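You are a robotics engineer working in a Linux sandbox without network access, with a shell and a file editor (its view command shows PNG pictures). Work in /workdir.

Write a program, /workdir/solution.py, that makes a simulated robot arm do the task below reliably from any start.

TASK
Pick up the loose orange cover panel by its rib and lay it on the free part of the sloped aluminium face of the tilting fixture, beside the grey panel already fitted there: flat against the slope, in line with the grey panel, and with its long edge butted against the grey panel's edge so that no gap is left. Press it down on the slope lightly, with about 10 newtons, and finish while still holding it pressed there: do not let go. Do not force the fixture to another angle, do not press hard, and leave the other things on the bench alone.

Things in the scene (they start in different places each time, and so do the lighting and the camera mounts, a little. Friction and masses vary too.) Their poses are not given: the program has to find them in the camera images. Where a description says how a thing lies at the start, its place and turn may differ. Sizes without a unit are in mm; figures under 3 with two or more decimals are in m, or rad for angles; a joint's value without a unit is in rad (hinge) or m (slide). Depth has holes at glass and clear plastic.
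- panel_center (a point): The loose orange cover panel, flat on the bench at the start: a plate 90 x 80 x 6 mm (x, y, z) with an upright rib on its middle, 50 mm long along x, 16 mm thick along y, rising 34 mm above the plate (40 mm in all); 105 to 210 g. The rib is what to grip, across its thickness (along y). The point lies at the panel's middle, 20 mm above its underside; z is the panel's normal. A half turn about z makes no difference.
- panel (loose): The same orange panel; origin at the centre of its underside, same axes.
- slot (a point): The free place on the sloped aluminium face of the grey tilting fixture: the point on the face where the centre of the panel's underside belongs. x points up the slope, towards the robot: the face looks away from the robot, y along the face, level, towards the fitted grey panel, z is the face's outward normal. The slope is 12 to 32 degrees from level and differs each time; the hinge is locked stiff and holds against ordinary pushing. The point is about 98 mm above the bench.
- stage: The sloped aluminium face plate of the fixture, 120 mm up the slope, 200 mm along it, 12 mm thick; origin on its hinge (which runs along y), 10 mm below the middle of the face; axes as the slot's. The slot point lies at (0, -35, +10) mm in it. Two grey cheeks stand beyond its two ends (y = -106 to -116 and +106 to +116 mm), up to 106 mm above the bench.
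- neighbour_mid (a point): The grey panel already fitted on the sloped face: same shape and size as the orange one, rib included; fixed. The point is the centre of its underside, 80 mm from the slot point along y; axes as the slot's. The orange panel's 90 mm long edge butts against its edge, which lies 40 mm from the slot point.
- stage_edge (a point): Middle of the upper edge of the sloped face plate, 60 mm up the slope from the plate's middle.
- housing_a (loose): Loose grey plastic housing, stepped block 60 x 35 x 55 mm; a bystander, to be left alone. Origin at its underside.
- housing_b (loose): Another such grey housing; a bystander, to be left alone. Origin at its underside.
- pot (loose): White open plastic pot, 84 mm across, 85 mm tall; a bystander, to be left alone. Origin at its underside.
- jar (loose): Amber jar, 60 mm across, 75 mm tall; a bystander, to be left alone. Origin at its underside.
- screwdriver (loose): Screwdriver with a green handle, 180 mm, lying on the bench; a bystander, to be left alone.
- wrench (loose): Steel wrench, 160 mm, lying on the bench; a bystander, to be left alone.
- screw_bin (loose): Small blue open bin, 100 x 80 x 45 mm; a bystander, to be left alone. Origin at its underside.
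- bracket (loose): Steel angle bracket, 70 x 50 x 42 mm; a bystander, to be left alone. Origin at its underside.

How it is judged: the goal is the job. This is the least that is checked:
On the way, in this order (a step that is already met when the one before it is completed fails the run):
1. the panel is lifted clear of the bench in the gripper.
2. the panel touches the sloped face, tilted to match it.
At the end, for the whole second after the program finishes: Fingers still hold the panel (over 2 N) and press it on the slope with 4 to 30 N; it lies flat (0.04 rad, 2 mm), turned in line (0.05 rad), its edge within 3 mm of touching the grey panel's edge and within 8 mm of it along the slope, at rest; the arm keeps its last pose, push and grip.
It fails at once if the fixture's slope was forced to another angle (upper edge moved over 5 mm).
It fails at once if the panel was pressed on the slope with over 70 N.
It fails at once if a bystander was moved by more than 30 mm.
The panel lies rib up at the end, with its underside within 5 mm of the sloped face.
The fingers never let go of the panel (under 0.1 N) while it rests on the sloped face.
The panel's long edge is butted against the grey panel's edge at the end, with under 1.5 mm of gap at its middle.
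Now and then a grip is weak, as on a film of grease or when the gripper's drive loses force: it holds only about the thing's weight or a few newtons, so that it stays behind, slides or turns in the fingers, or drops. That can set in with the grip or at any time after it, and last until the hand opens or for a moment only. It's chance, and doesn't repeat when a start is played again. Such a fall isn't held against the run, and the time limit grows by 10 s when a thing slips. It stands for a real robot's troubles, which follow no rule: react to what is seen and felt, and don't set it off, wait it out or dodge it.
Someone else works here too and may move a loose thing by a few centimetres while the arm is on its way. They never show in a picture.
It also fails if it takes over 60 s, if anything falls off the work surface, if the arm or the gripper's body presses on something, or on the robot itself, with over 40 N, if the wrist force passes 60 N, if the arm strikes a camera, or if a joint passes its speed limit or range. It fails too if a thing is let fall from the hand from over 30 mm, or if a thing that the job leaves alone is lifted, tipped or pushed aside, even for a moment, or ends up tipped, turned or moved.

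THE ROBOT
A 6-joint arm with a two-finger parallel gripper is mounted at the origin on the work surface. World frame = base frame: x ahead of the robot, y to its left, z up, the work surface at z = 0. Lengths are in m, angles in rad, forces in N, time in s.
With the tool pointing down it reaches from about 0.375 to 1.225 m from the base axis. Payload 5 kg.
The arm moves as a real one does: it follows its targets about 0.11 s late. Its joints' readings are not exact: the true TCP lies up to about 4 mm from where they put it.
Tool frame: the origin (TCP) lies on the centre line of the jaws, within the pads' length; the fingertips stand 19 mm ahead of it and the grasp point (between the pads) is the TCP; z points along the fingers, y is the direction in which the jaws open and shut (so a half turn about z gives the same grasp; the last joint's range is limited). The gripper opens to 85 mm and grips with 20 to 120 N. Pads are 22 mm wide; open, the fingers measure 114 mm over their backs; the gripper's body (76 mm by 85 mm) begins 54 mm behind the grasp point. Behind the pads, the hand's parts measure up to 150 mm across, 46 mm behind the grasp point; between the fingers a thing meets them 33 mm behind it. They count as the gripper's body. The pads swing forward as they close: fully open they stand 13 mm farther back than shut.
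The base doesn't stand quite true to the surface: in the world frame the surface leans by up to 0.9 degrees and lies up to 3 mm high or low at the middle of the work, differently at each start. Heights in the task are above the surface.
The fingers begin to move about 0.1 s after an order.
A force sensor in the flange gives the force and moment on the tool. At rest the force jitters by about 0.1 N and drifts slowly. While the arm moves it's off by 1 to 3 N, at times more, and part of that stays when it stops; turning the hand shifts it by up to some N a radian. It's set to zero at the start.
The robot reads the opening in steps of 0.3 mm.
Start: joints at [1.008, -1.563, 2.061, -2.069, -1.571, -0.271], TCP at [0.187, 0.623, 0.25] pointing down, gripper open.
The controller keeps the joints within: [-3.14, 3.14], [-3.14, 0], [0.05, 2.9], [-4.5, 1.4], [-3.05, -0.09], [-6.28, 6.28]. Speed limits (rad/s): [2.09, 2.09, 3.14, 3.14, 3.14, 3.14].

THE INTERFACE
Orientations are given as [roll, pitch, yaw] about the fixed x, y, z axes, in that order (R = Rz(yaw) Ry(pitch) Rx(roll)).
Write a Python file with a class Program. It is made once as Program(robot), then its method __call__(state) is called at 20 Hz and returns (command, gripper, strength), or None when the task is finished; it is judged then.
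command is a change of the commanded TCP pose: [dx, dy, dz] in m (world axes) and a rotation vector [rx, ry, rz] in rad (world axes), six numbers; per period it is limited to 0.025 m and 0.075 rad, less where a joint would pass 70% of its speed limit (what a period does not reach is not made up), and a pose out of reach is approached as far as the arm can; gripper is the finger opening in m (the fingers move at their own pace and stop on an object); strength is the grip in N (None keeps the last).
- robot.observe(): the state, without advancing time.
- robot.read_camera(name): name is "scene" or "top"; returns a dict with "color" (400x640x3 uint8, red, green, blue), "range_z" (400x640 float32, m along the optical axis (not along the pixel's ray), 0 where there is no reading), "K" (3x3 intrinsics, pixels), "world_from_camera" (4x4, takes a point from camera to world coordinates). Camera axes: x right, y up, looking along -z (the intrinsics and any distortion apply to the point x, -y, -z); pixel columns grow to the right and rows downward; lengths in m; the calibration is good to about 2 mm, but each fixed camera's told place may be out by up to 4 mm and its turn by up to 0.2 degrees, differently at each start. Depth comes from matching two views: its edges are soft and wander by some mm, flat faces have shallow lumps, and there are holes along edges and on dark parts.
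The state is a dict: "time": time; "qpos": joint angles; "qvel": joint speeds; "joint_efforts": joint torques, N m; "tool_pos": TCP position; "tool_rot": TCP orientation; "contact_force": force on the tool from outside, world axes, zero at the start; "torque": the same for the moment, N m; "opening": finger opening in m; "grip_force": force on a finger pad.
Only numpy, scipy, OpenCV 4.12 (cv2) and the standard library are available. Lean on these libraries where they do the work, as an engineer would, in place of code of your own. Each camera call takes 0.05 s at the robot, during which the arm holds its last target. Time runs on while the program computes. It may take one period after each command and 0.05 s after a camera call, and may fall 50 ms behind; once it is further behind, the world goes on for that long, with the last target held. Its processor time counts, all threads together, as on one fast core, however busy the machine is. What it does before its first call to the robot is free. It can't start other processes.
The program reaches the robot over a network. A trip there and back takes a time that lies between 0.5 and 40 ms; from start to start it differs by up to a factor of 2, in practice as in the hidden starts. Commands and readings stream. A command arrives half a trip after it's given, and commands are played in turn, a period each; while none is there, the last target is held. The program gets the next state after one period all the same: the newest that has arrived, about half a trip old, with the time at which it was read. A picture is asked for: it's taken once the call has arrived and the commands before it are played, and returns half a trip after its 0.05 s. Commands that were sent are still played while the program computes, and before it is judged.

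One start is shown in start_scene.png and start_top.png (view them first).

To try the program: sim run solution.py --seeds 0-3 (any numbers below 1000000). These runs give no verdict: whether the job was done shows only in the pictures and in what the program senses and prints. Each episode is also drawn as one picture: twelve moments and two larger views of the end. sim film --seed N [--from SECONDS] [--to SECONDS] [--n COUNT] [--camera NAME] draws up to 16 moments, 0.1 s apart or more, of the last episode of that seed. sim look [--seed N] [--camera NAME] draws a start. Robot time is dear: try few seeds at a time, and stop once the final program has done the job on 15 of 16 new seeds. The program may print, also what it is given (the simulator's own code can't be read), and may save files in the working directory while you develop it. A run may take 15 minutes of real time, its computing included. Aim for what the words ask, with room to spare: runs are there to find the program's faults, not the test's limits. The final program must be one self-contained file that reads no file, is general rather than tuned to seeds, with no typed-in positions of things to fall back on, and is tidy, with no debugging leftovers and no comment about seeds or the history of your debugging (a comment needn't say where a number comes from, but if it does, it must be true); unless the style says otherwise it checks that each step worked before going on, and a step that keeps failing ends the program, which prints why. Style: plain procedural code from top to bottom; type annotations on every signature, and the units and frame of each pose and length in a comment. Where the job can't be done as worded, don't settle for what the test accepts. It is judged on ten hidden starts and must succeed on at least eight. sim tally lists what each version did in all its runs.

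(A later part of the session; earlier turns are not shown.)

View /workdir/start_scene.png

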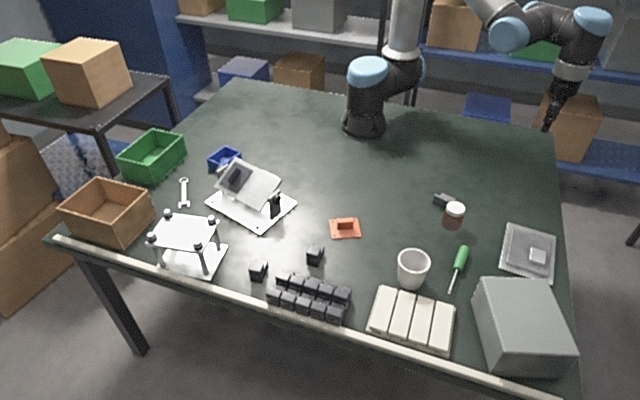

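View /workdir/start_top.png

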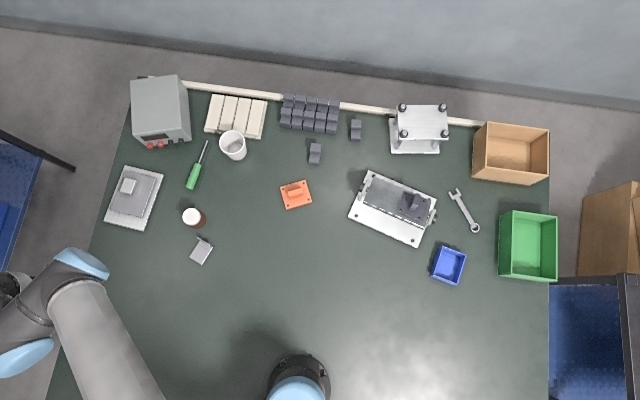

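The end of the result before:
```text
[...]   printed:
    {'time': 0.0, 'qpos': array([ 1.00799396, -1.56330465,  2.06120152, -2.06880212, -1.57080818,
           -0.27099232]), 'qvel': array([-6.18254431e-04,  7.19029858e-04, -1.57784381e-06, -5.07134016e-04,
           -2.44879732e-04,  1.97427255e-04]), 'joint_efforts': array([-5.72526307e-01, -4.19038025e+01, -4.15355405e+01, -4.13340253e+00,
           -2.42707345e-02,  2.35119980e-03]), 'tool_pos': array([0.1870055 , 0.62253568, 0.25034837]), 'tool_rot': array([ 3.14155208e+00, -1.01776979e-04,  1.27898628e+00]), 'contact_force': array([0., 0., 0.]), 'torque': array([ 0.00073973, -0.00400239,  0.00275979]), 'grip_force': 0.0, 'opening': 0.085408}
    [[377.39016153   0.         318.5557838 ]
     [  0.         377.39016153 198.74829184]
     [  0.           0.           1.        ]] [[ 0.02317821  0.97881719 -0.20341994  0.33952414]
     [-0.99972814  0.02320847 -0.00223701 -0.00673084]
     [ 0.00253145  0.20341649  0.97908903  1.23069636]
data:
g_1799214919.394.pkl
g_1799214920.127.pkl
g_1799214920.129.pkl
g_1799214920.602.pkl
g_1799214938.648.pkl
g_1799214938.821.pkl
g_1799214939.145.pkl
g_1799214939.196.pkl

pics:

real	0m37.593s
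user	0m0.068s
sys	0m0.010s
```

```bash
cd /workdir; cat > view.py <<'E'
import pickle,glob,numpy as np,cv2
def cloud(f):
    z=f['range_z'];K=f['K'];T=f['world_from_camera']
    v,u=np.mgrid[:400,:640]
    P=np.stack([(u-K[0,2])/K[0,0]*z,-(v-K[1,2])/K[1,1]*z,-z],-1)
    return P@T[:3,:3].T+T[:3,3]
def proj(f,p):
    T=f['world_from_camera'];K=f['K'];q=(np.array(p)-T[:3,3])@T[:3,:3]
    return np.stack([K[0,2]+K[0,0]*q[...,0]/-q[...,2],K[1,2]+K[1,1]*q[...,1]/q[...,2]],-1)
D=[pickle.load(open(f,'rb')) for f in sorted(glob.glob('data/g_*'))]
if __name__=='__main__':
    print(D[0]['top'][0].keys())
    for cam in('top','scene'):
        ims=[d[cam][0]['color'][...,::-1] for d in D]
        cv2.imwrite(f'pics/all_{cam}.png',np.vstack([np.hstack(ims[i:i+2]) for i in (0,2,4,6)]))
    a=D[0]['top']
    print([np.std((a[i]['range_z']-a[0]['range_z'])[150:250,250:350][(a[i]['range_z']*a[0]['range_z'])[150:250,250:350]>0]) for i in range(4)])
    print(np.std(a[1]['color']*1.-a[0]['color']))
E
python3 view.py; ls pics
```

View /workdir/pics/all_top.png

View /workdir/pics/all_scene.png

```text
dict_keys(['color', 'range_z', 'K', 'world_from_camera'])
[np.float32(0.0), np.float32(0.004226869), np.float32(0.0041554607), np.float32(0.004244818)]
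2.2180411311586745
all_scene.png
all_top.png
```

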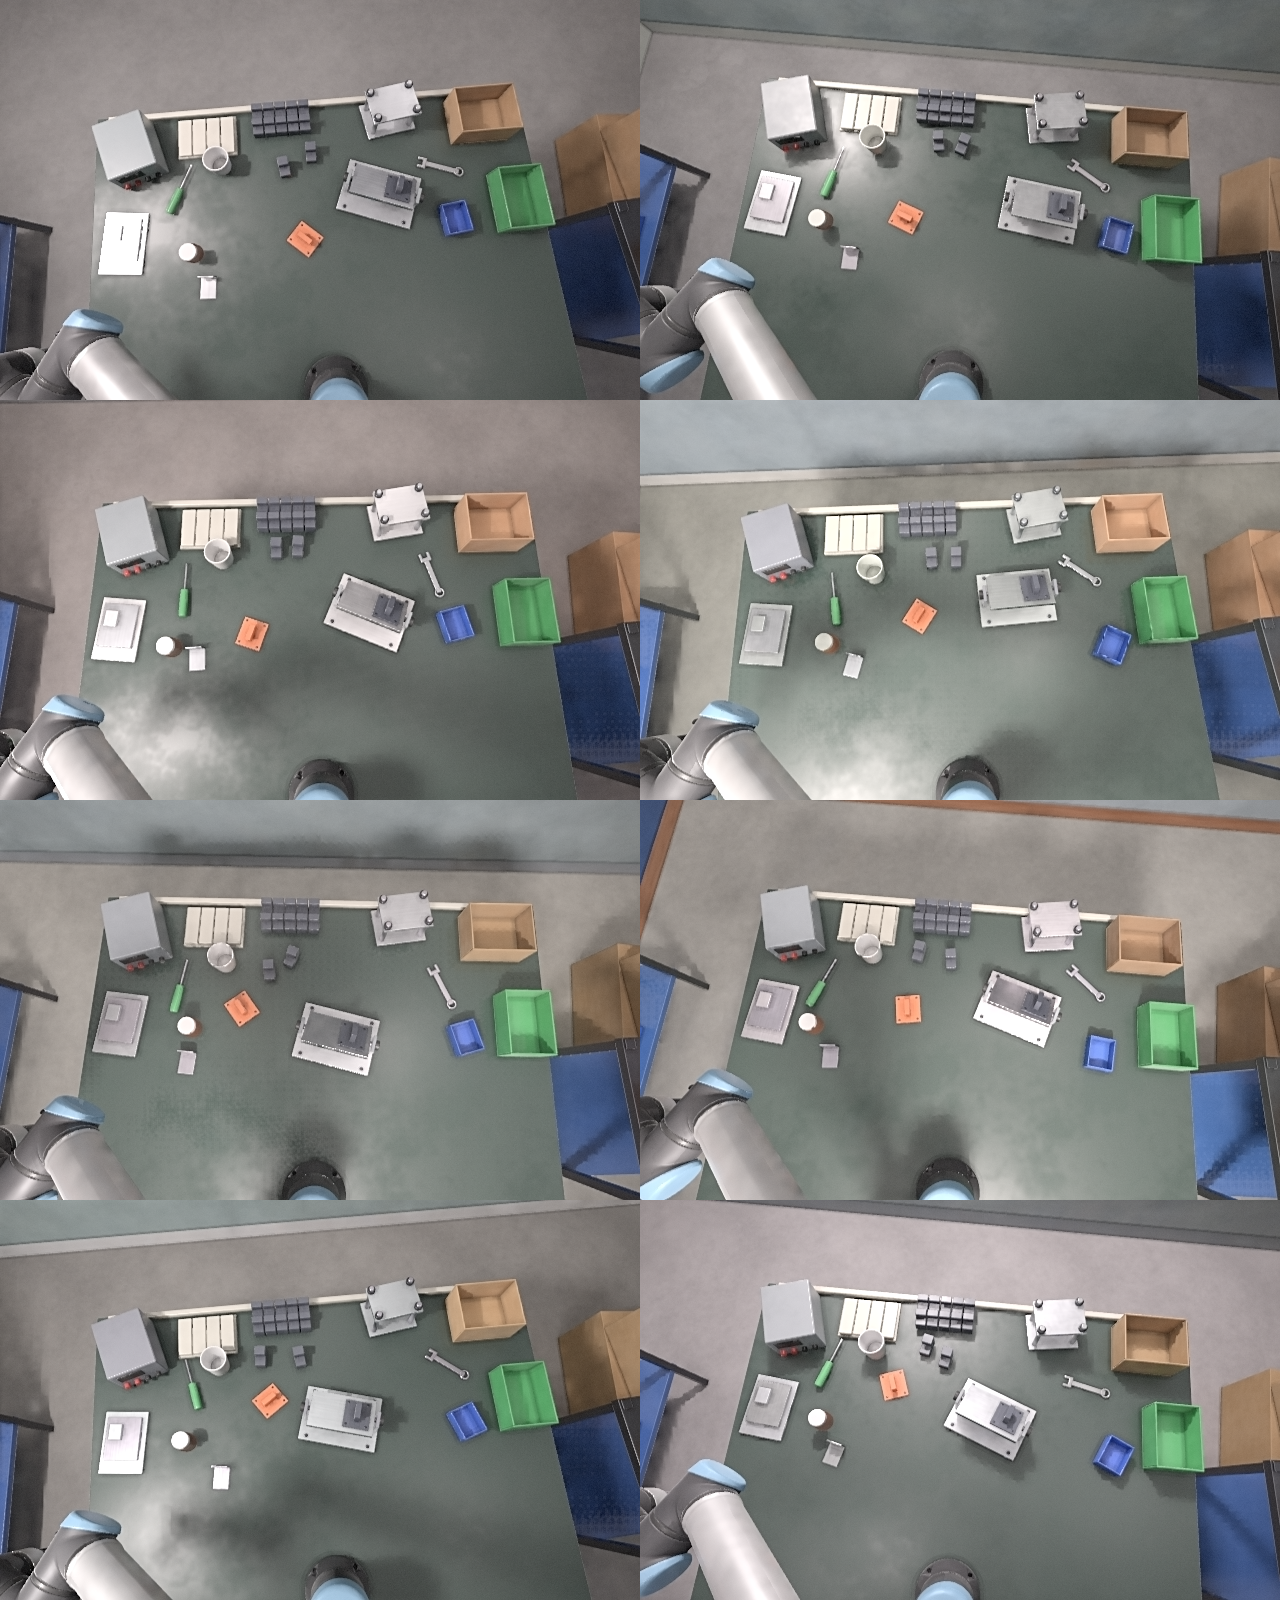

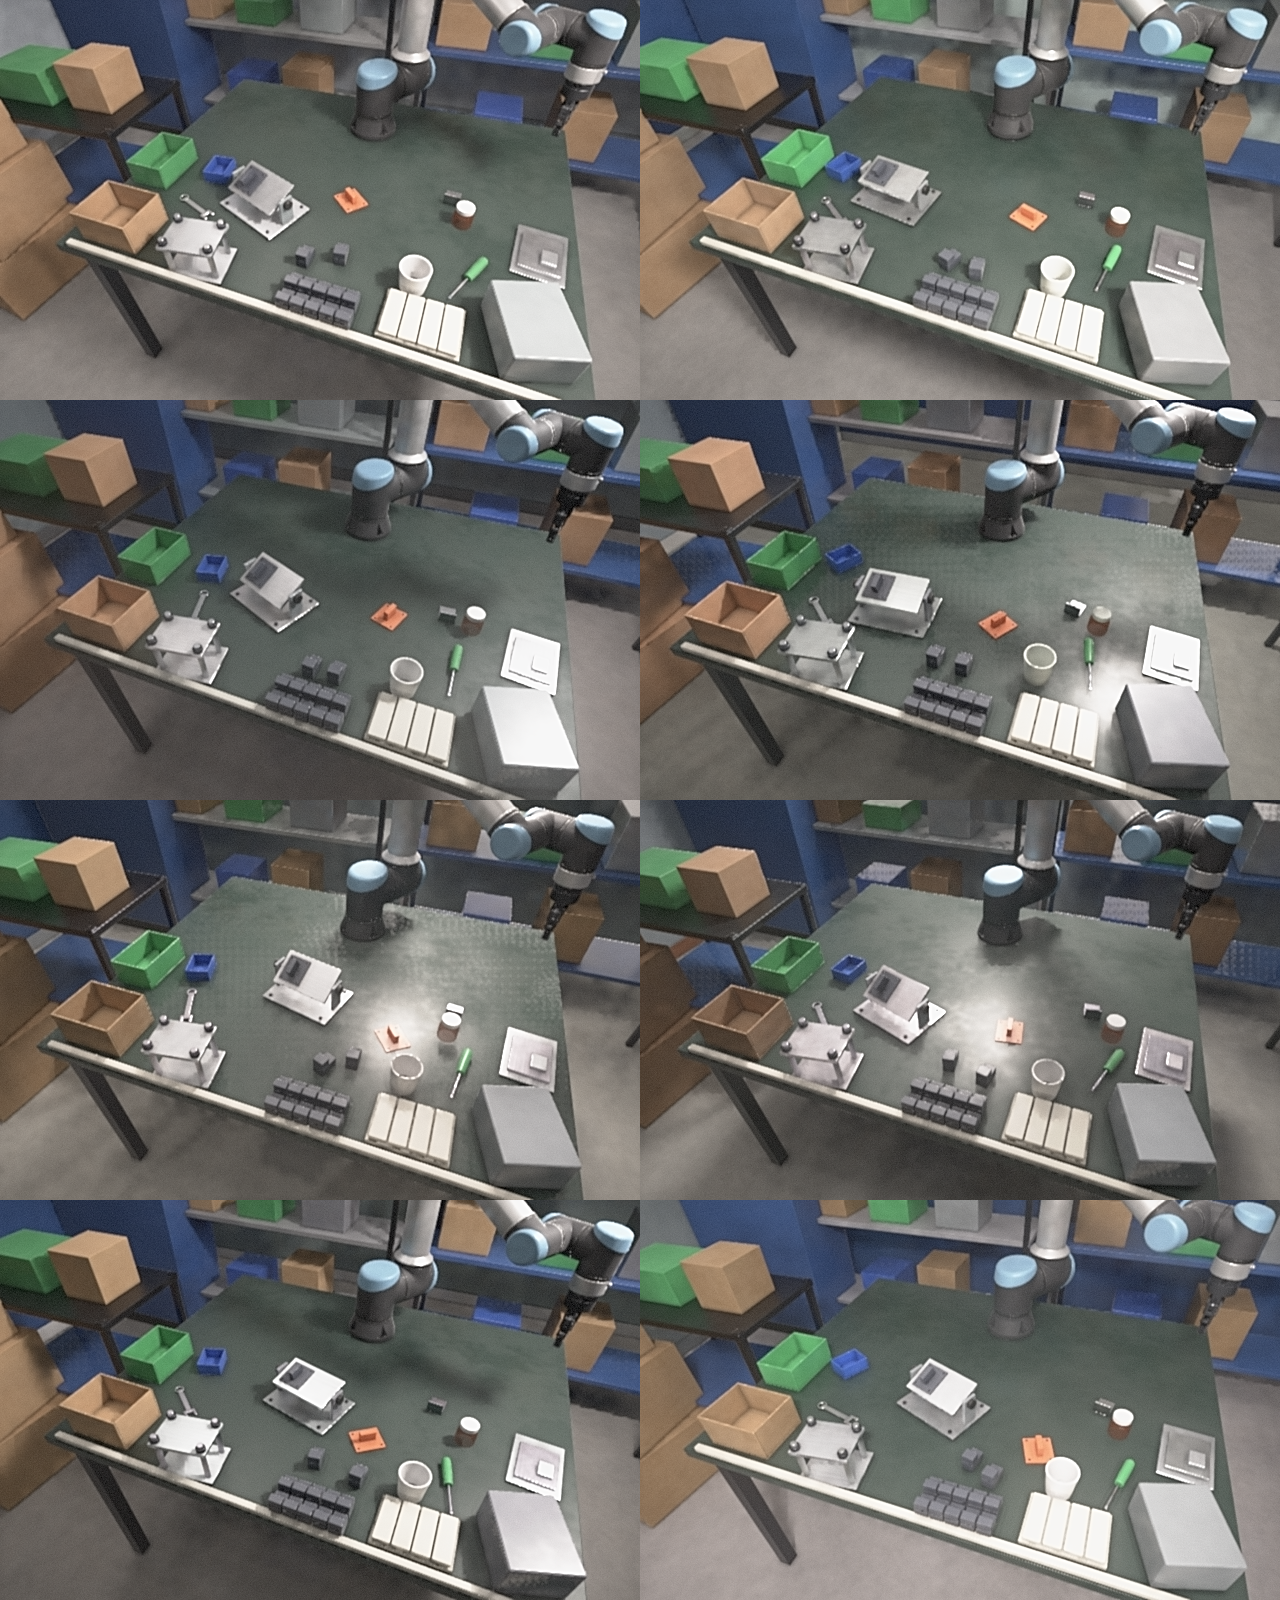

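```bash
cd /workdir; cat > v2.py <<'E'
from view import *
def avg(fs):
    Z=np.stack([f['range_z'] for f in fs]);n=(Z>0).sum(0)
    f=dict(fs[0]);f['range_z']=np.where(n>=len(fs)/2,Z.sum(0)/np.maximum(n,1),0);f['color']=np.mean([g['color'] for g in fs],0).astype(np.uint8);return f
if __name__=='__main__':
  rows=[]
  for i,c in ((0,(380,195)),(3,(378,197)),(5,(378,208))):
    t=avg(D[i]['top']);P=cloud(t);p=P[c[1],c[0]]
    row=[]
    for cam in('top','scene'):
        f=avg(D[i][cam]);u,v=proj(f,p).astype(int);s=np.s_[v-50:v+50,u-55:u+55]
        h=cloud(f)[...,2];hc=cv2.applyColorMap(np.clip(h/.15*255,0,255).astype(np.uint8),cv2.COLORMAP_TURBO);hc[f['range_z']==0]=0
        row+=[cv2.resize(a[s],None,fx=4,fy=4,interpolation=cv2.INTER_NEAREST) for a in (f['color'][...,::-1],hc)]
    rows.append(np.hstack(row))
  cv2.imwrite('pics/z.png',np.vstack(rows))
  rows=[]
  for i,c in ((0,(305,238)),(4,(241,208)),(5,(268,208)),(7,(253,185))):
    t=avg(D[i]['top']);P=cloud(t);p=P[c[1],c[0]]
    row=[]
    for cam in('top','scene'):
        f=avg(D[i][cam]);u,v=proj(f,p).astype(int);s=np.s_[v-25:v+25,u-25:u+25]
        h=cloud(f)[...,2];hc=cv2.applyColorMap(np.clip((h+.015)/.07*255,0,255).astype(np.uint8),cv2.COLORMAP_TURBO);hc[f['range_z']==0]=0
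        row+=[cv2.resize(a[s],None,fx=7,fy=7,interpolation=cv2.INTER_NEAREST) for a in (f['color'][...,::-1],hc)]
    rows.append(np.hstack(row))
  cv2.imwrite('pics/z2.png',np.vstack(rows))
  rows=[]
  for i in (0,5):
    row=[]
    for cam in('top','scene'):
        f=avg(D[i][cam]);h=cloud(f)[...,2];hc=cv2.applyColorMap(np.clip((h+.02)/.04*255,0,255).astype(np.uint8),cv2.COLORMAP_TURBO);hc[f['range_z']==0]=0
        row.append(hc)
    rows.append(np.hstack(row))
  cv2.imwrite('pics/z3.png',np.vstack(rows))
E
python3 v2.py
```

View /workdir/pics/z.png

View /workdir/pics/z2.png

View /workdir/pics/z3.png

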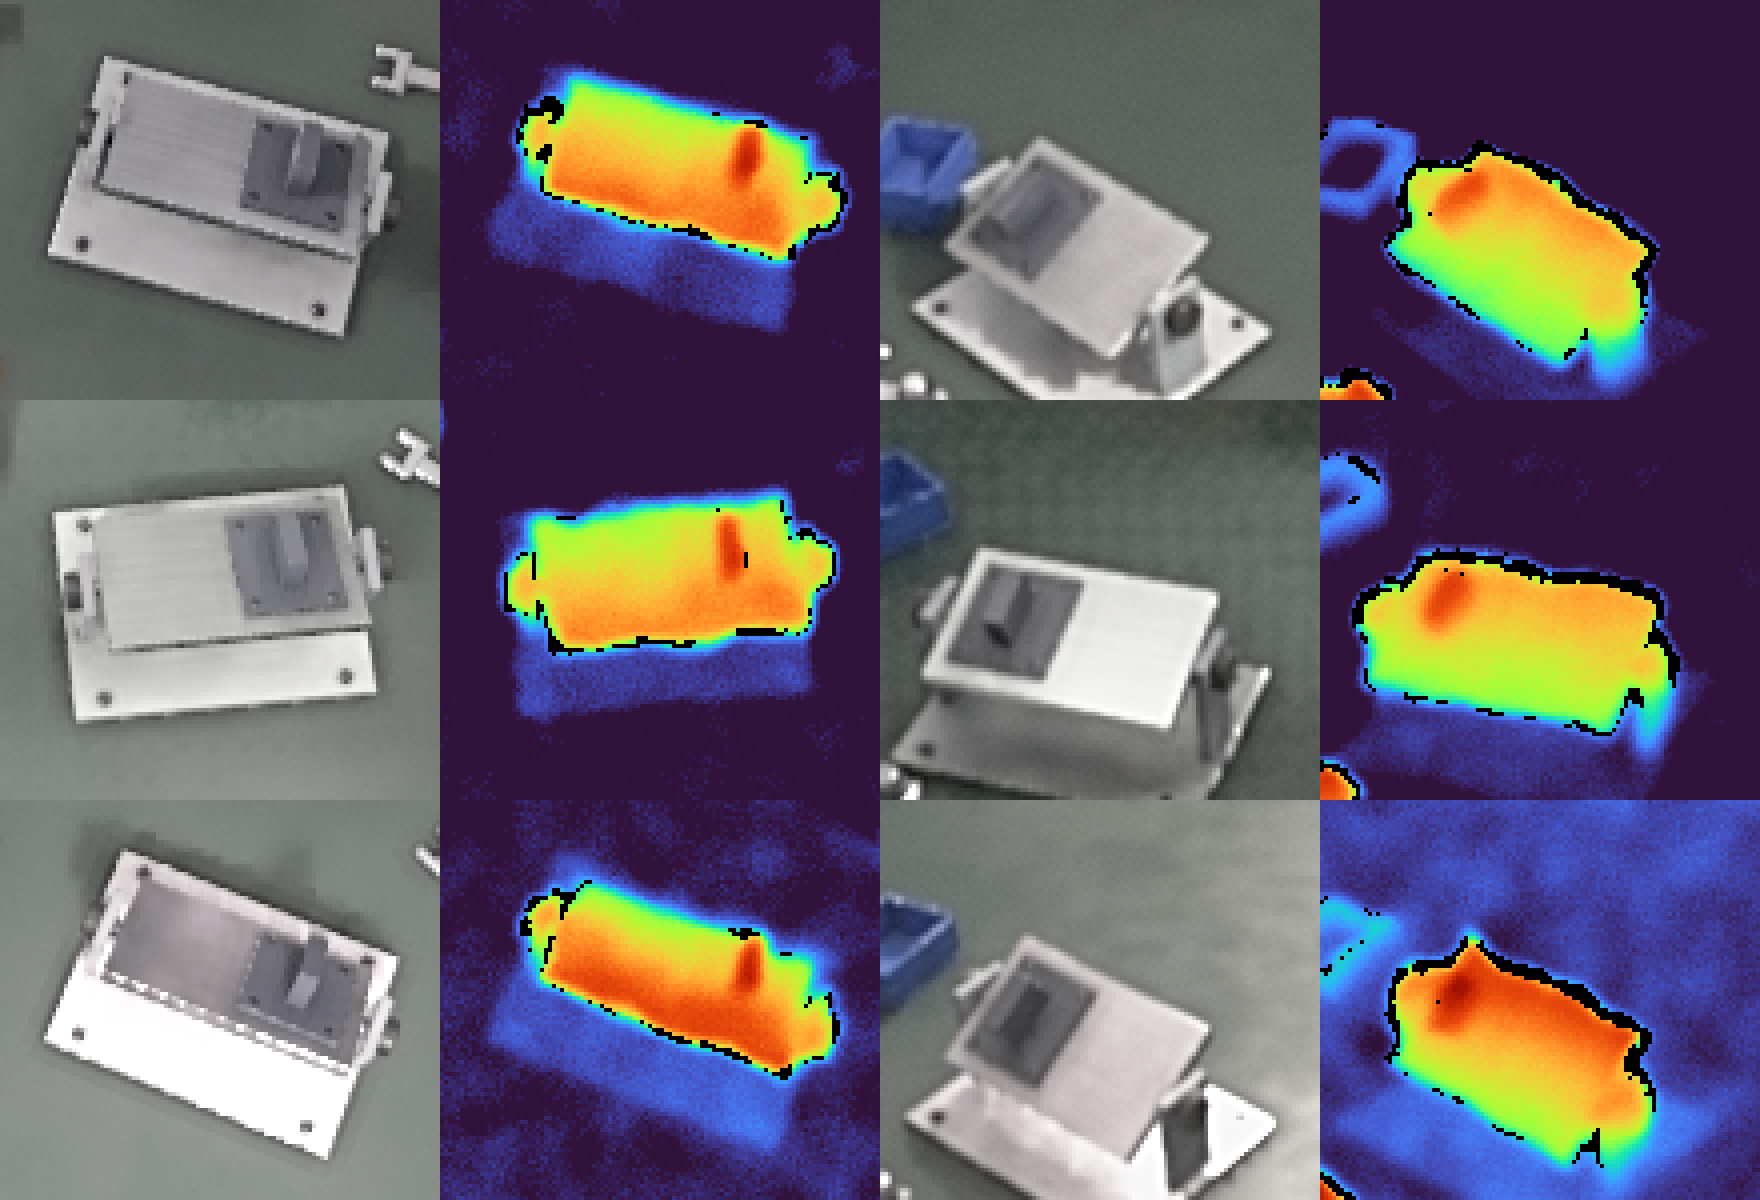

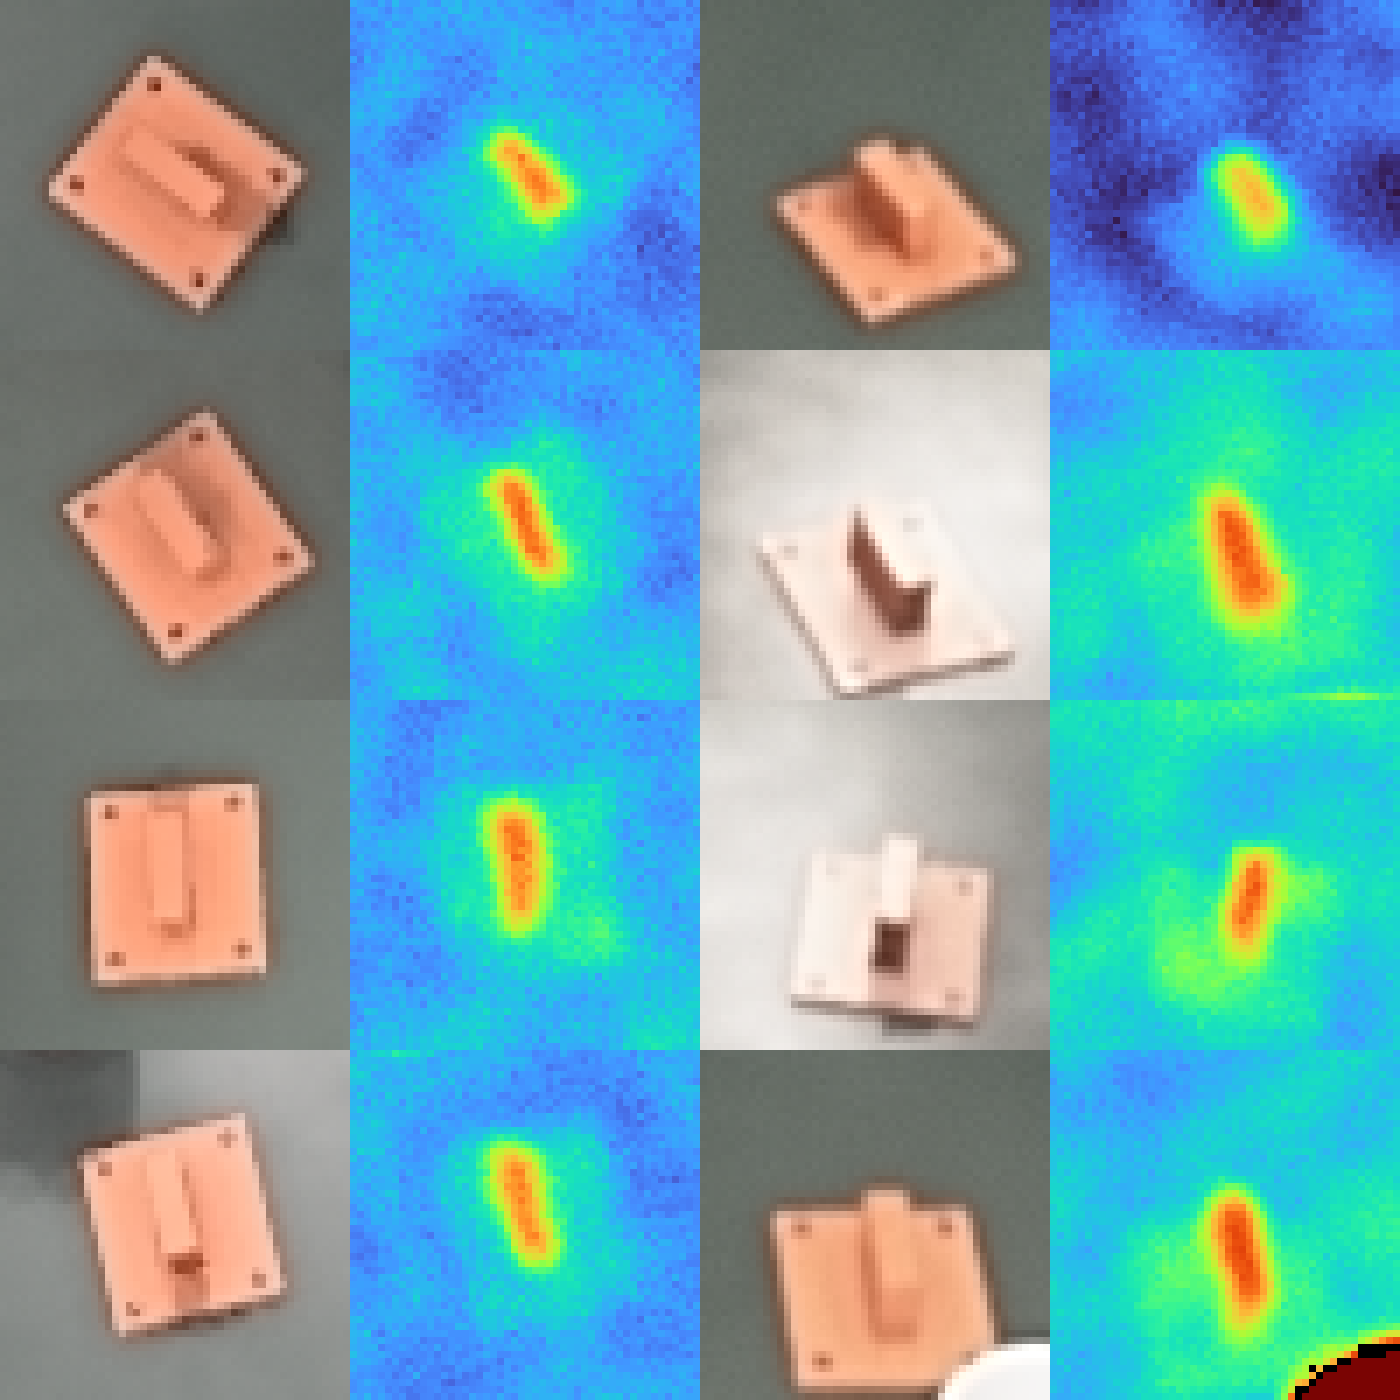

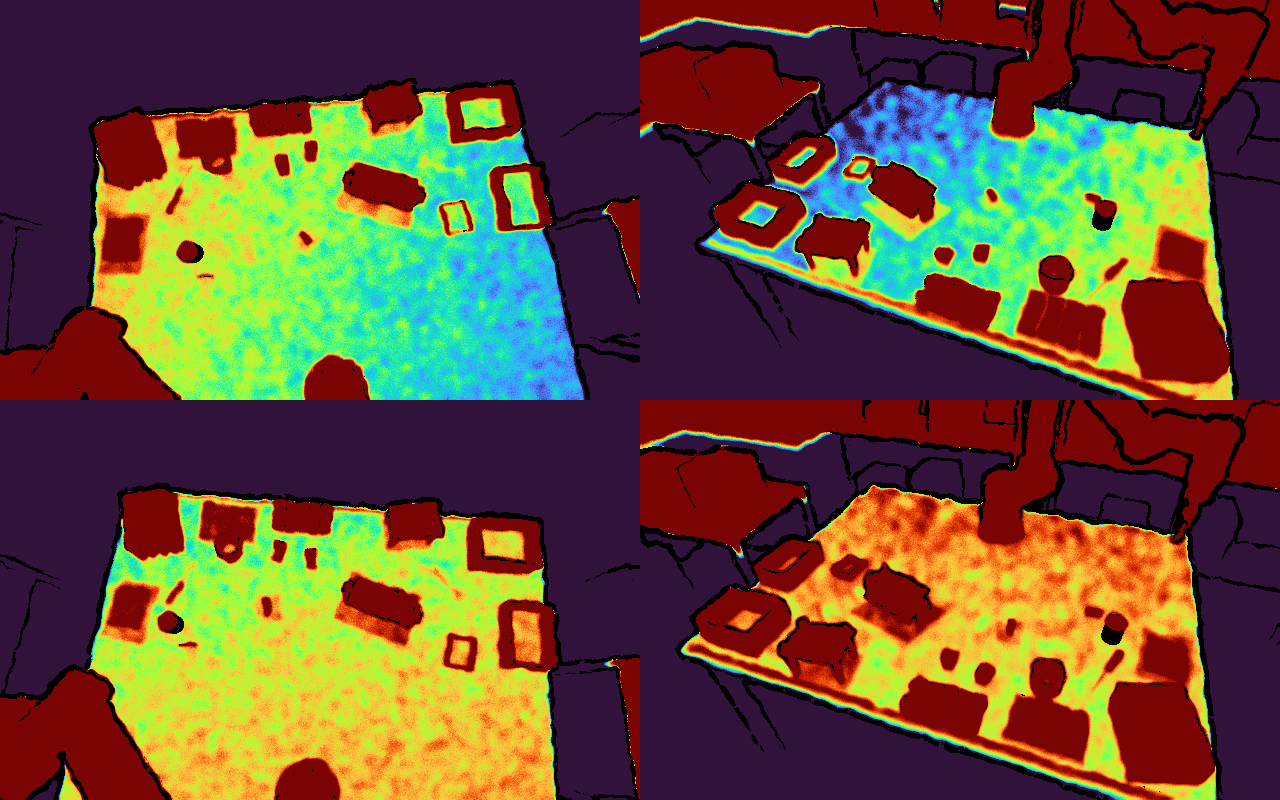

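```bash
cd /workdir; cat > p_head.py <<'E'
"""Lay the orange cover panel on the sloped fixture, butted against the grey panel, and keep it pressed there.

Units are m, rad, N and s, except where a comment says pixels. A pose is a 4x4 matrix that takes points from the
named frame to the world (= robot base) frame, unless a comment names another parent. Frames:
  bench  on the work surface, z along its normal
  panel  centre of the orange panel's underside, x along the rib, z its normal
  slot   where the panel frame belongs: x up the slope, y towards the grey panel, z out of the face
  tool   the TCP, z along the fingers, y along the jaws' travel
"""
from dataclasses import dataclass, field
from itertools import product
from typing import Any, Generator, Optional

import cv2
import numpy as np
from scipy.optimize import least_squares
from scipy.spatial.transform import Rotation

Array = np.ndarray
Order = tuple[Array, float, float]  # TCP pose change (m, rad; world axes), finger opening (m), grip (N)

# Shapes as boxes: [low corner, high corner], m.
PLATE = np.array([[-0.045, -0.040, 0.0], [0.045, 0.040, 0.006]])  # panel frame
RIB = np.array([[-0.025, -0.008, 0.006], [0.025, 0.008, 0.040]])  # panel frame
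FACE = np.array([[-0.060, -0.065, -0.012], [0.060, 0.135, 0.0]])  # slot frame
GREY_PLATE = PLATE + [0.0, 0.080, 0.0]  # slot frame
GREY_RIB = RIB + [0.0, 0.080, 0.0]  # slot frame
SLOT_HEIGHT = 0.098  # m above the bench

CAMERAS = ("scene", "top")
E
cat > p_vis.py <<'E'


class Failure(Exception):
    """The job cannot go on; the message says why."""


@dataclass
class View:
    """One camera's picture."""
    lab: Array  # colour image, CIE Lab
    depth: Array  # m along the optical axis, 0 where there is no reading
    K: Array  # intrinsics, pixels
    pose: Array  # camera frame: x right, y down, z ahead


# ---------------------------------------------------------------- geometry

def make_pose(xyz: Any = (0.0, 0.0, 0.0), rpy: Any = (0.0, 0.0, 0.0)) -> Array:
    """Pose from a position (m) and roll, pitch, yaw (rad), both in the parent frame."""
    pose = np.eye(4)
    pose[:3, :3] = Rotation.from_euler("xyz", rpy).as_matrix()
    pose[:3, 3] = xyz
    return pose


def coordinates(frame: Array, pose: Array) -> Array:
    """x, y, z (m), roll, pitch, yaw (rad) of a pose in the given frame."""
    local = np.linalg.inv(frame) @ pose
    return np.r_[local[:3, 3], Rotation.from_matrix(local[:3, :3]).as_euler("xyz")]


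def to_world(frame: Array, points: Array) -> Array:
    """Points (m) from the given frame to the world frame."""
    return points @ frame[:3, :3].T + frame[:3, 3]


def to_local(frame: Array, points: Array) -> Array:
    """Points (m) from the world frame to the given frame."""
    return (points - frame[:3, 3]) @ frame[:3, :3]


def project(view: View, points: Array) -> Array:
    """Pixel column and row of world points (m)."""
    local = to_local(view.pose, points)
    return (local @ view.K.T)[..., :2] / local[..., 2:]


def point_cloud(view: View) -> Array:
    """World point (m) of each pixel; NaN where there is no reading."""
    rows, cols = np.indices(view.depth.shape)
    rays = np.dstack([cols, rows, np.ones_like(rows)]) @ np.linalg.inv(view.K).T
    return to_world(view.pose, rays * np.where(view.depth > 0, view.depth, np.nan)[..., None])


def sample(image: Array, pixels: Array, mode: int = cv2.INTER_LINEAR) -> Array:
    """Image values on a 2-D grid of pixel positions (column, row); 0 outside the image."""
    return cv2.remap(image, pixels.astype(np.float32), None, mode)


def fit_plane(points: Array, tolerance: float) -> tuple[Array, Array]:
    """Plane z = a x + b y + c through most of the points (m): [a, b, c] and the mask of those within tolerance (m)."""
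    design = np.c_[points[:, :2], np.ones(len(points))]
    plane = np.array([0.0, 0.0, np.median(points[:, 2])])
    for widening in (8, 4, 2, 1.5, 1, 1):
        near = np.abs(design @ plane - points[:, 2]) < widening * tolerance
        plane = np.linalg.lstsq(design[near], points[near, 2], rcond=None)[0]
    return plane, near


def plane_frame(plane: Array, xy: Array) -> Array:
    """Pose of a frame on the nearly level world plane z = a x + b y + c, with its origin at world xy (m)."""
    return make_pose([*xy, plane @ [*xy, 1.0]], [np.arctan(plane[1]), -np.arctan(plane[0]), 0.0])


# ---------------------------------------------------------------- vision

def take_view(robot: Any, name: str, correction: Array, frames: int = 1) -> View:
    """Mean of some pictures; correction takes the camera's told pose to its corrected one, in the world frame."""
    shots = [robot.read_camera(name) for _ in range(frames)]
    colour = np.mean([shot["color"] for shot in shots], axis=0, dtype=np.float32) / 255
    depths = np.array([shot["range_z"] for shot in shots])
    depth = depths.sum(axis=0) / np.maximum((depths > 0).sum(axis=0), 1)
    pose = correction @ shots[0]["world_from_camera"] @ np.diag([1.0, -1.0, -1.0, 1.0])
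    return View(cv2.cvtColor(colour, cv2.COLOR_RGB2Lab), depth.astype(np.float32), np.array(shots[0]["K"]), pose)


def find_bench(views: list[View]) -> tuple[Array, list[Array]]:
    """The bench frame, and for each camera the world-frame correction that puts its own bench plane there."""
    clouds = []
    for view in views:
        points = point_cloud(view)[::3, ::3].reshape(-1, 3)
        clouds.append(points[(np.abs(points[:, 2]) < 0.03) & (np.linalg.norm(points[:, :2], axis=1) < 1.0)])
    if min(map(len, clouds)) < 1000:
        raise Failure("the bench is not in the pictures")
    middle = np.median(np.vstack(clouds)[:, :2], axis=0)  # m, world
    planes = [fit_plane(points, 0.005)[0] for points in clouds]
    bench = plane_frame(np.mean(planes, axis=0), middle)
    return bench, [bench @ np.linalg.inv(plane_frame(plane, middle)) for plane in planes]


def outline(box: Array, eye: Array) -> list[tuple[Array, Array]]:
    """End points of the edges that make up a box's outline as seen from eye (all m, in the box's frame)."""
    faces_eye = np.array([eye < box[0], eye > box[1]])
    edges = []
    for axis, side_a, side_b in product(range(3), range(2), range(2)):
        a, b = (axis + 1) % 3, (axis + 2) % 3
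        if faces_eye[side_a, a] != faces_eye[side_b, b]:
            ends = box.copy()
            ends[:, a], ends[:, b] = box[side_a, a], box[side_b, b]
            edges.append((ends[0], ends[1]))
    return edges


def behind(box: Array, eye: Array, points: Array) -> Array:
    """Mask of the points that the box hides from eye (all m, in the box's frame)."""
    crossings = (box[:, None] - eye) / (points - eye + 1e-12)
    enter, leave = crossings.min(axis=0).max(axis=1), crossings.max(axis=0).min(axis=1)
    return (enter < leave) & (enter < 0.998)


def covered(view: View, points: Array, margin: float) -> Array:
    """Mask of a 2-D grid of world points (m) that have something more than margin (m) in front of them."""
    depth = sample(view.depth, project(view, points), cv2.INTER_NEAREST)
    return (depth > 0) & (depth < to_local(view.pose, points)[..., 2] - margin)


def match_edges(view: View, pose: Array, boxes: list[Array], blockers: list[Array], reach: float) -> Array:
    """Look for an image edge within reach (pixels) of each short piece of the boxes' visible outlines.

    One row per piece found: its middle (3; m, in the frame of pose, as are boxes and blockers), the image normal (2)
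    and the edge's position along that normal (pixels).
    """
    eye = to_local(pose, view.pose[:3, 3])
    pieces = []
    for box in boxes:
        for start, end in outline(box, eye):
            count = int(np.linalg.norm(end - start) / 0.014)  # pieces about 14 mm long; shorter edges have none
            if count:
                pieces.append(np.linspace(start, end, 5 * count + 2)[1:-1].reshape(count, 5, 3))
    pieces = np.vstack(pieces)
    hidden = covered(view, to_world(pose, pieces), 0.035).any(axis=1)
    for box in boxes + blockers:
        hidden |= behind(box, eye, pieces.reshape(-1, 3)).reshape(-1, 5).any(axis=1)
    pieces = pieces[~hidden]
    if len(pieces) == 0:
        return np.empty((0, 6))

    pixels = project(view, to_world(pose, pieces))
    normals = (pixels[:, -1] - pixels[:, 0]) @ [[0.0, 1.0], [-1.0, 0.0]]
    normals /= np.linalg.norm(normals, axis=1, keepdims=True)
    steps = np.arange(-reach - 0.5, reach + 0.51, 0.125)  # pixels across the edge
    grid = pixels[:, :, None] + steps[:, None] * normals[:, None, None]
    profiles = sample(view.lab, grid.reshape(-1, len(steps), 2), cv2.INTER_CUBIC)
    profiles = profiles.reshape(len(pieces), 5, -1, 3).mean(axis=1)
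    contrast = np.linalg.norm(profiles[:, 8:] - profiles[:, :-8], axis=2)  # Lab units per pixel
    best = np.argmax(contrast * np.exp(-0.5 * (steps[4:-4] / reach) ** 2), axis=1)
    found = (contrast[np.arange(len(best)), best] > 3.0) & (best > 0) & (best < contrast.shape[1] - 1)
    position = np.sum(pixels[:, 2] * normals, axis=1) + steps[4:-4][best]
    return np.c_[pieces[:, 2], normals, position][found]


def fit_edges(views: list[View], frame: Array, guess: Array, spread: Any, boxes: list[Array], blockers: list[Array],
              shift_spread: float = 0.0) -> tuple[Array, Array, int]:
    """Fit the pose of a set of boxes to the edges in both cameras' pictures.

    guess and spread are the expected x, y, z (m), roll, pitch, yaw (rad) in frame, and how far each may be out.
    The cameras may be moved too, the first by +shift and the second by -shift (m, world), about shift_spread.
    Returns the pose, the shift and the number of outline pieces that agree with the pictures.
    """
    scale = np.r_[spread, [shift_spread] * 3]

    def unpack(unknowns: Array) -> tuple[Array, Array]:
        change = unknowns * scale
        return frame @ make_pose(guess[:3] + change[:3], guess[3:] + change[3:6]), change[6:]

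    def misses(unknowns: Array) -> Array:
        pose, shift = unpack(unknowns)
        return np.concatenate([
            np.sum(project(view, to_world(pose, rows[:, :3]) - sign * shift) * rows[:, 3:5], axis=1) - rows[:, 5]
            for view, sign, rows in zip(views, (1, -1), matches)])  # pixels

    unknowns = np.zeros(9)
    for reach in (4.0, 3.0, 2.0, 1.5, 1.5):  # pixels
        pose, shift = unpack(unknowns)
        matches = [match_edges(view, make_pose(-sign * shift) @ pose, boxes, blockers, reach)
                   for view, sign in zip(views, (1, -1))]
        unknowns = least_squares(lambda u: np.r_[misses(u) / (0.25 * reach), 0.5 * u], unknowns, loss="cauchy",
                                 max_nfev=8, ftol=1e-3).x
    return *unpack(unknowns), int(np.sum(np.abs(misses(unknowns)) < 0.6))


def guess_slot(view: View, bench: Array) -> Array:
    """Rough x, y, z (m), roll, pitch, yaw (rad) of the slot in the bench frame, from the top camera's depth."""
    points = to_local(bench, point_cloud(view))
    raised = (points[..., 2] > SLOT_HEIGHT - 0.04) & (points[..., 2] < SLOT_HEIGHT + 0.06)
    raised = cv2.morphologyEx(raised.astype(np.uint8), cv2.MORPH_OPEN, np.ones((9, 9), np.uint8))
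    count, labels = cv2.connectedComponents(raised)
    candidates = []
    for label in range(1, count):
        blob = points[labels == label]
        plane, near = fit_plane(blob, 0.006)
        slope = np.arctan(np.hypot(*plane[:2]))
        if near.sum() < 500 or not 0.12 < slope < 0.70:
            continue
        face = blob[near, :2]
        variances, axes = np.linalg.eigh(np.cov(face.T))
        uphill = axes[:, 0] * np.sign(axes[:, 0] @ plane[:2])
        mismatch = np.linalg.norm(np.sqrt(12 * variances) - [0.120 * np.cos(slope), 0.200])  # m
        if mismatch < 0.06 and uphill @ plane[:2] > 0.8 * np.tan(slope):
            xy = face.mean(axis=0) - 0.035 * np.array([-uphill[1], uphill[0]])
            candidates.append((mismatch, np.r_[xy, SLOT_HEIGHT, 0.0, -slope, np.arctan2(uphill[1], uphill[0])]))
    if not candidates:
        raise Failure("no sloped face of the fixture's size is in the top picture")
    return min(candidates, key=lambda candidate: candidate[0])[1]


def find_slot(views: list[View], bench: Array) -> tuple[Array, Array]:
    """The slot's pose, and the shift (m, world; see fit_edges) that makes the two cameras agree on it."""
    guess = guess_slot(views[1], bench)
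    fits = [fit_edges(views, bench, guess + [dx, 0, 0, 0, 0, dyaw], [0.01, 0.01, 0.002, 0.0, 0.04, 0.08],
                      [FACE, GREY_PLATE], [GREY_RIB], 0.003)
            for dx, dyaw in ((0.0, 0.0), (0.005, 0.05), (-0.005, -0.05))]
    slot, shift, agreeing = max(fits, key=lambda fit: fit[2])
    if agreeing < 50:
        raise Failure("the fixture's outline does not match the pictures")
    return slot, shift
E
cat > t1.py <<'E'
from view import D
import time
exec(open('p_head.py').read()+open('p_vis.py').read())
class R:
    def __init__(s,d): s.d=d;s.i=0
    def read_camera(s,n): s.i+=1;return s.d[n][s.i%len(s.d[n])]
def draw(v,items,c,r=45,k=5):
    u=project(v,c).astype(int);im=(cv2.cvtColor(v.lab,cv2.COLOR_Lab2BGR)*255).astype(np.uint8)
    im=cv2.resize(cv2.getRectSubPix(im,(2*r+1,2*r+1),(float(u[0]),float(u[1]))),None,fx=k,fy=k,interpolation=cv2.INTER_CUBIC)
    for pose,boxes in items:
      for b in boxes:
        for a,e in outline(b,to_local(pose,v.pose[:3,3])):
            for p in project(v,to_world(pose,np.linspace(a,e,8))):
                cv2.circle(im,tuple(np.round((p-u+r+.5)*k-.5).astype(int).tolist()),1,(255,0,0),-1)
    return im
if __name__=='__main__':
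  np.set_printoptions(precision=4,suppress=True,linewidth=150)
  ims=[]
  for d in D:
    r=R(d);t=time.process_time();V=[take_view(r,n,np.eye(4),3) for n in CAMERAS]
    bench,cor=find_bench(V)
    for v,c in zip(V,cor): v.pose=c@v.pose
    g=guess_slot(V[1],bench);slot,sh=find_slot(V,bench);t=time.process_time()-t
    for v,s in zip(V,(1,-1)): v.pose=make_pose(s*sh)@v.pose
    c=coordinates(bench,slot)
    print(c,c-g,sh,fit_edges(V,slot,np.zeros(6),[1e-5]*6,[FACE,GREY_PLATE],[GREY_RIB])[2],round(t,2))
    for v in V:
        P=to_local(slot,point_cloud(v)).reshape(-1,3);P=P[(abs(P[:,0])<.045)&(P[:,1]>-.05)&(P[:,1]<.03)&(abs(P[:,2])<.02)];print('   depth',fit_plane(P,.006)[0])
    ims.append(np.hstack([draw(v,[(slot,[FACE,GREY_PLATE,GREY_RIB])],to_world(slot,np.array([0,.035,0]))) for v in V]))
  cv2.imwrite('pics/f.png',np.vstack([np.hstack(ims[i:i+2]) for i in (0,2,4,6)]))
E
OMP_NUM_THREADS=1 python3 t1.py
```

View /workdir/pics/f.png

```text
[ 0.1995 -0.2188  0.0993  0.     -0.4316  2.7673] [-0.0037 -0.0085  0.0013  0.     -0.0085  0.0485] [ 0.0049 -0.0008  0.0032] 116 0.8
   depth [-0.005   0.0038  0.0023]
   depth [-0.0062 -0.031  -0.0037]
[ 0.169  -0.2634  0.1074  0.     -0.2302  3.013 ] [ 0.0103 -0.0031  0.0094  0.      0.0105  0.0474] [-0.0038 -0.0034 -0.0023] 110 0.55
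   depth [ 0.0284  0.0108 -0.0131]
   depth [ 0.0273  0.0027 -0.0075]
[ 0.1788 -0.153   0.0936  0.     -0.5102  2.7292] [-0.0006 -0.0106 -0.0044  0.     -0.004   0.0333] [ 0.0028 -0.0009 -0.0015] 113 0.44
   depth [-0.0254 -0.0113  0.003 ]
   depth [0.0269 0.0077 0.0034]
[ 0.1706 -0.2042  0.1178  0.     -0.2585 -3.0866] [-0.0031 -0.0072  0.0198  0.      0.0825  0.0413] [-0.001   0.0091  0.0228] 102 0.43
   depth [ 0.0486 -0.0437  0.0048]
   depth [0. 0. 0.]
[ 0.0664 -0.0843  0.1014  0.     -0.5864  2.9056] [ 0.0044 -0.0071  0.0034  0.      0.0023  0.0042] [0.0003 0.0074 0.0087] 100 0.68
   depth [-0.0394 -0.0089  0.0054]
   depth [ 0.0152  0.0033 -0.0115]
[ 0.19   -0.2165  0.0948  0.     -0.5612  2.8339] [ 0.007  -0.0053 -0.0032  0.     -0.0182  0.0105] [-0.0004 -0.0016 -0.0015] 112 0.64
   depth [-0.0163  0.0177  0.0004]
   depth [ 0.0274 -0.0242  0.0029]
[ 0.1143 -0.0687  0.088   0.     -0.2304  2.8595] [-0.0067 -0.0129 -0.01    0.      0.0122  0.0587] [0.0079 0.0039 0.003 ] 113 0.61
   depth [-0.0261  0.0354  0.0161]
   depth [0.0311 0.0081 0.0062]
[ 0.1574 -0.091   0.1183  0.     -0.3222  2.7694] [ 0.0102 -0.0014  0.0203  0.      0.0815  0.03  ] [-0.0041 -0.0005  0.0033] 103 0.49
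   depth [ 0.0138 -0.0199 -0.0193]
   depth [ 0.0062  0.0085 -0.0195]
numpy/_core/fromnumeric.py:3860: RuntimeWarning: Mean of empty slice.
  return _methods._mean(a, axis=axis, dtype=dtype,
numpy/_core/_methods.py:144: RuntimeWarning: invalid value encountered in scalar divide
  ret = ret.dtype.type(ret / rcount)
```

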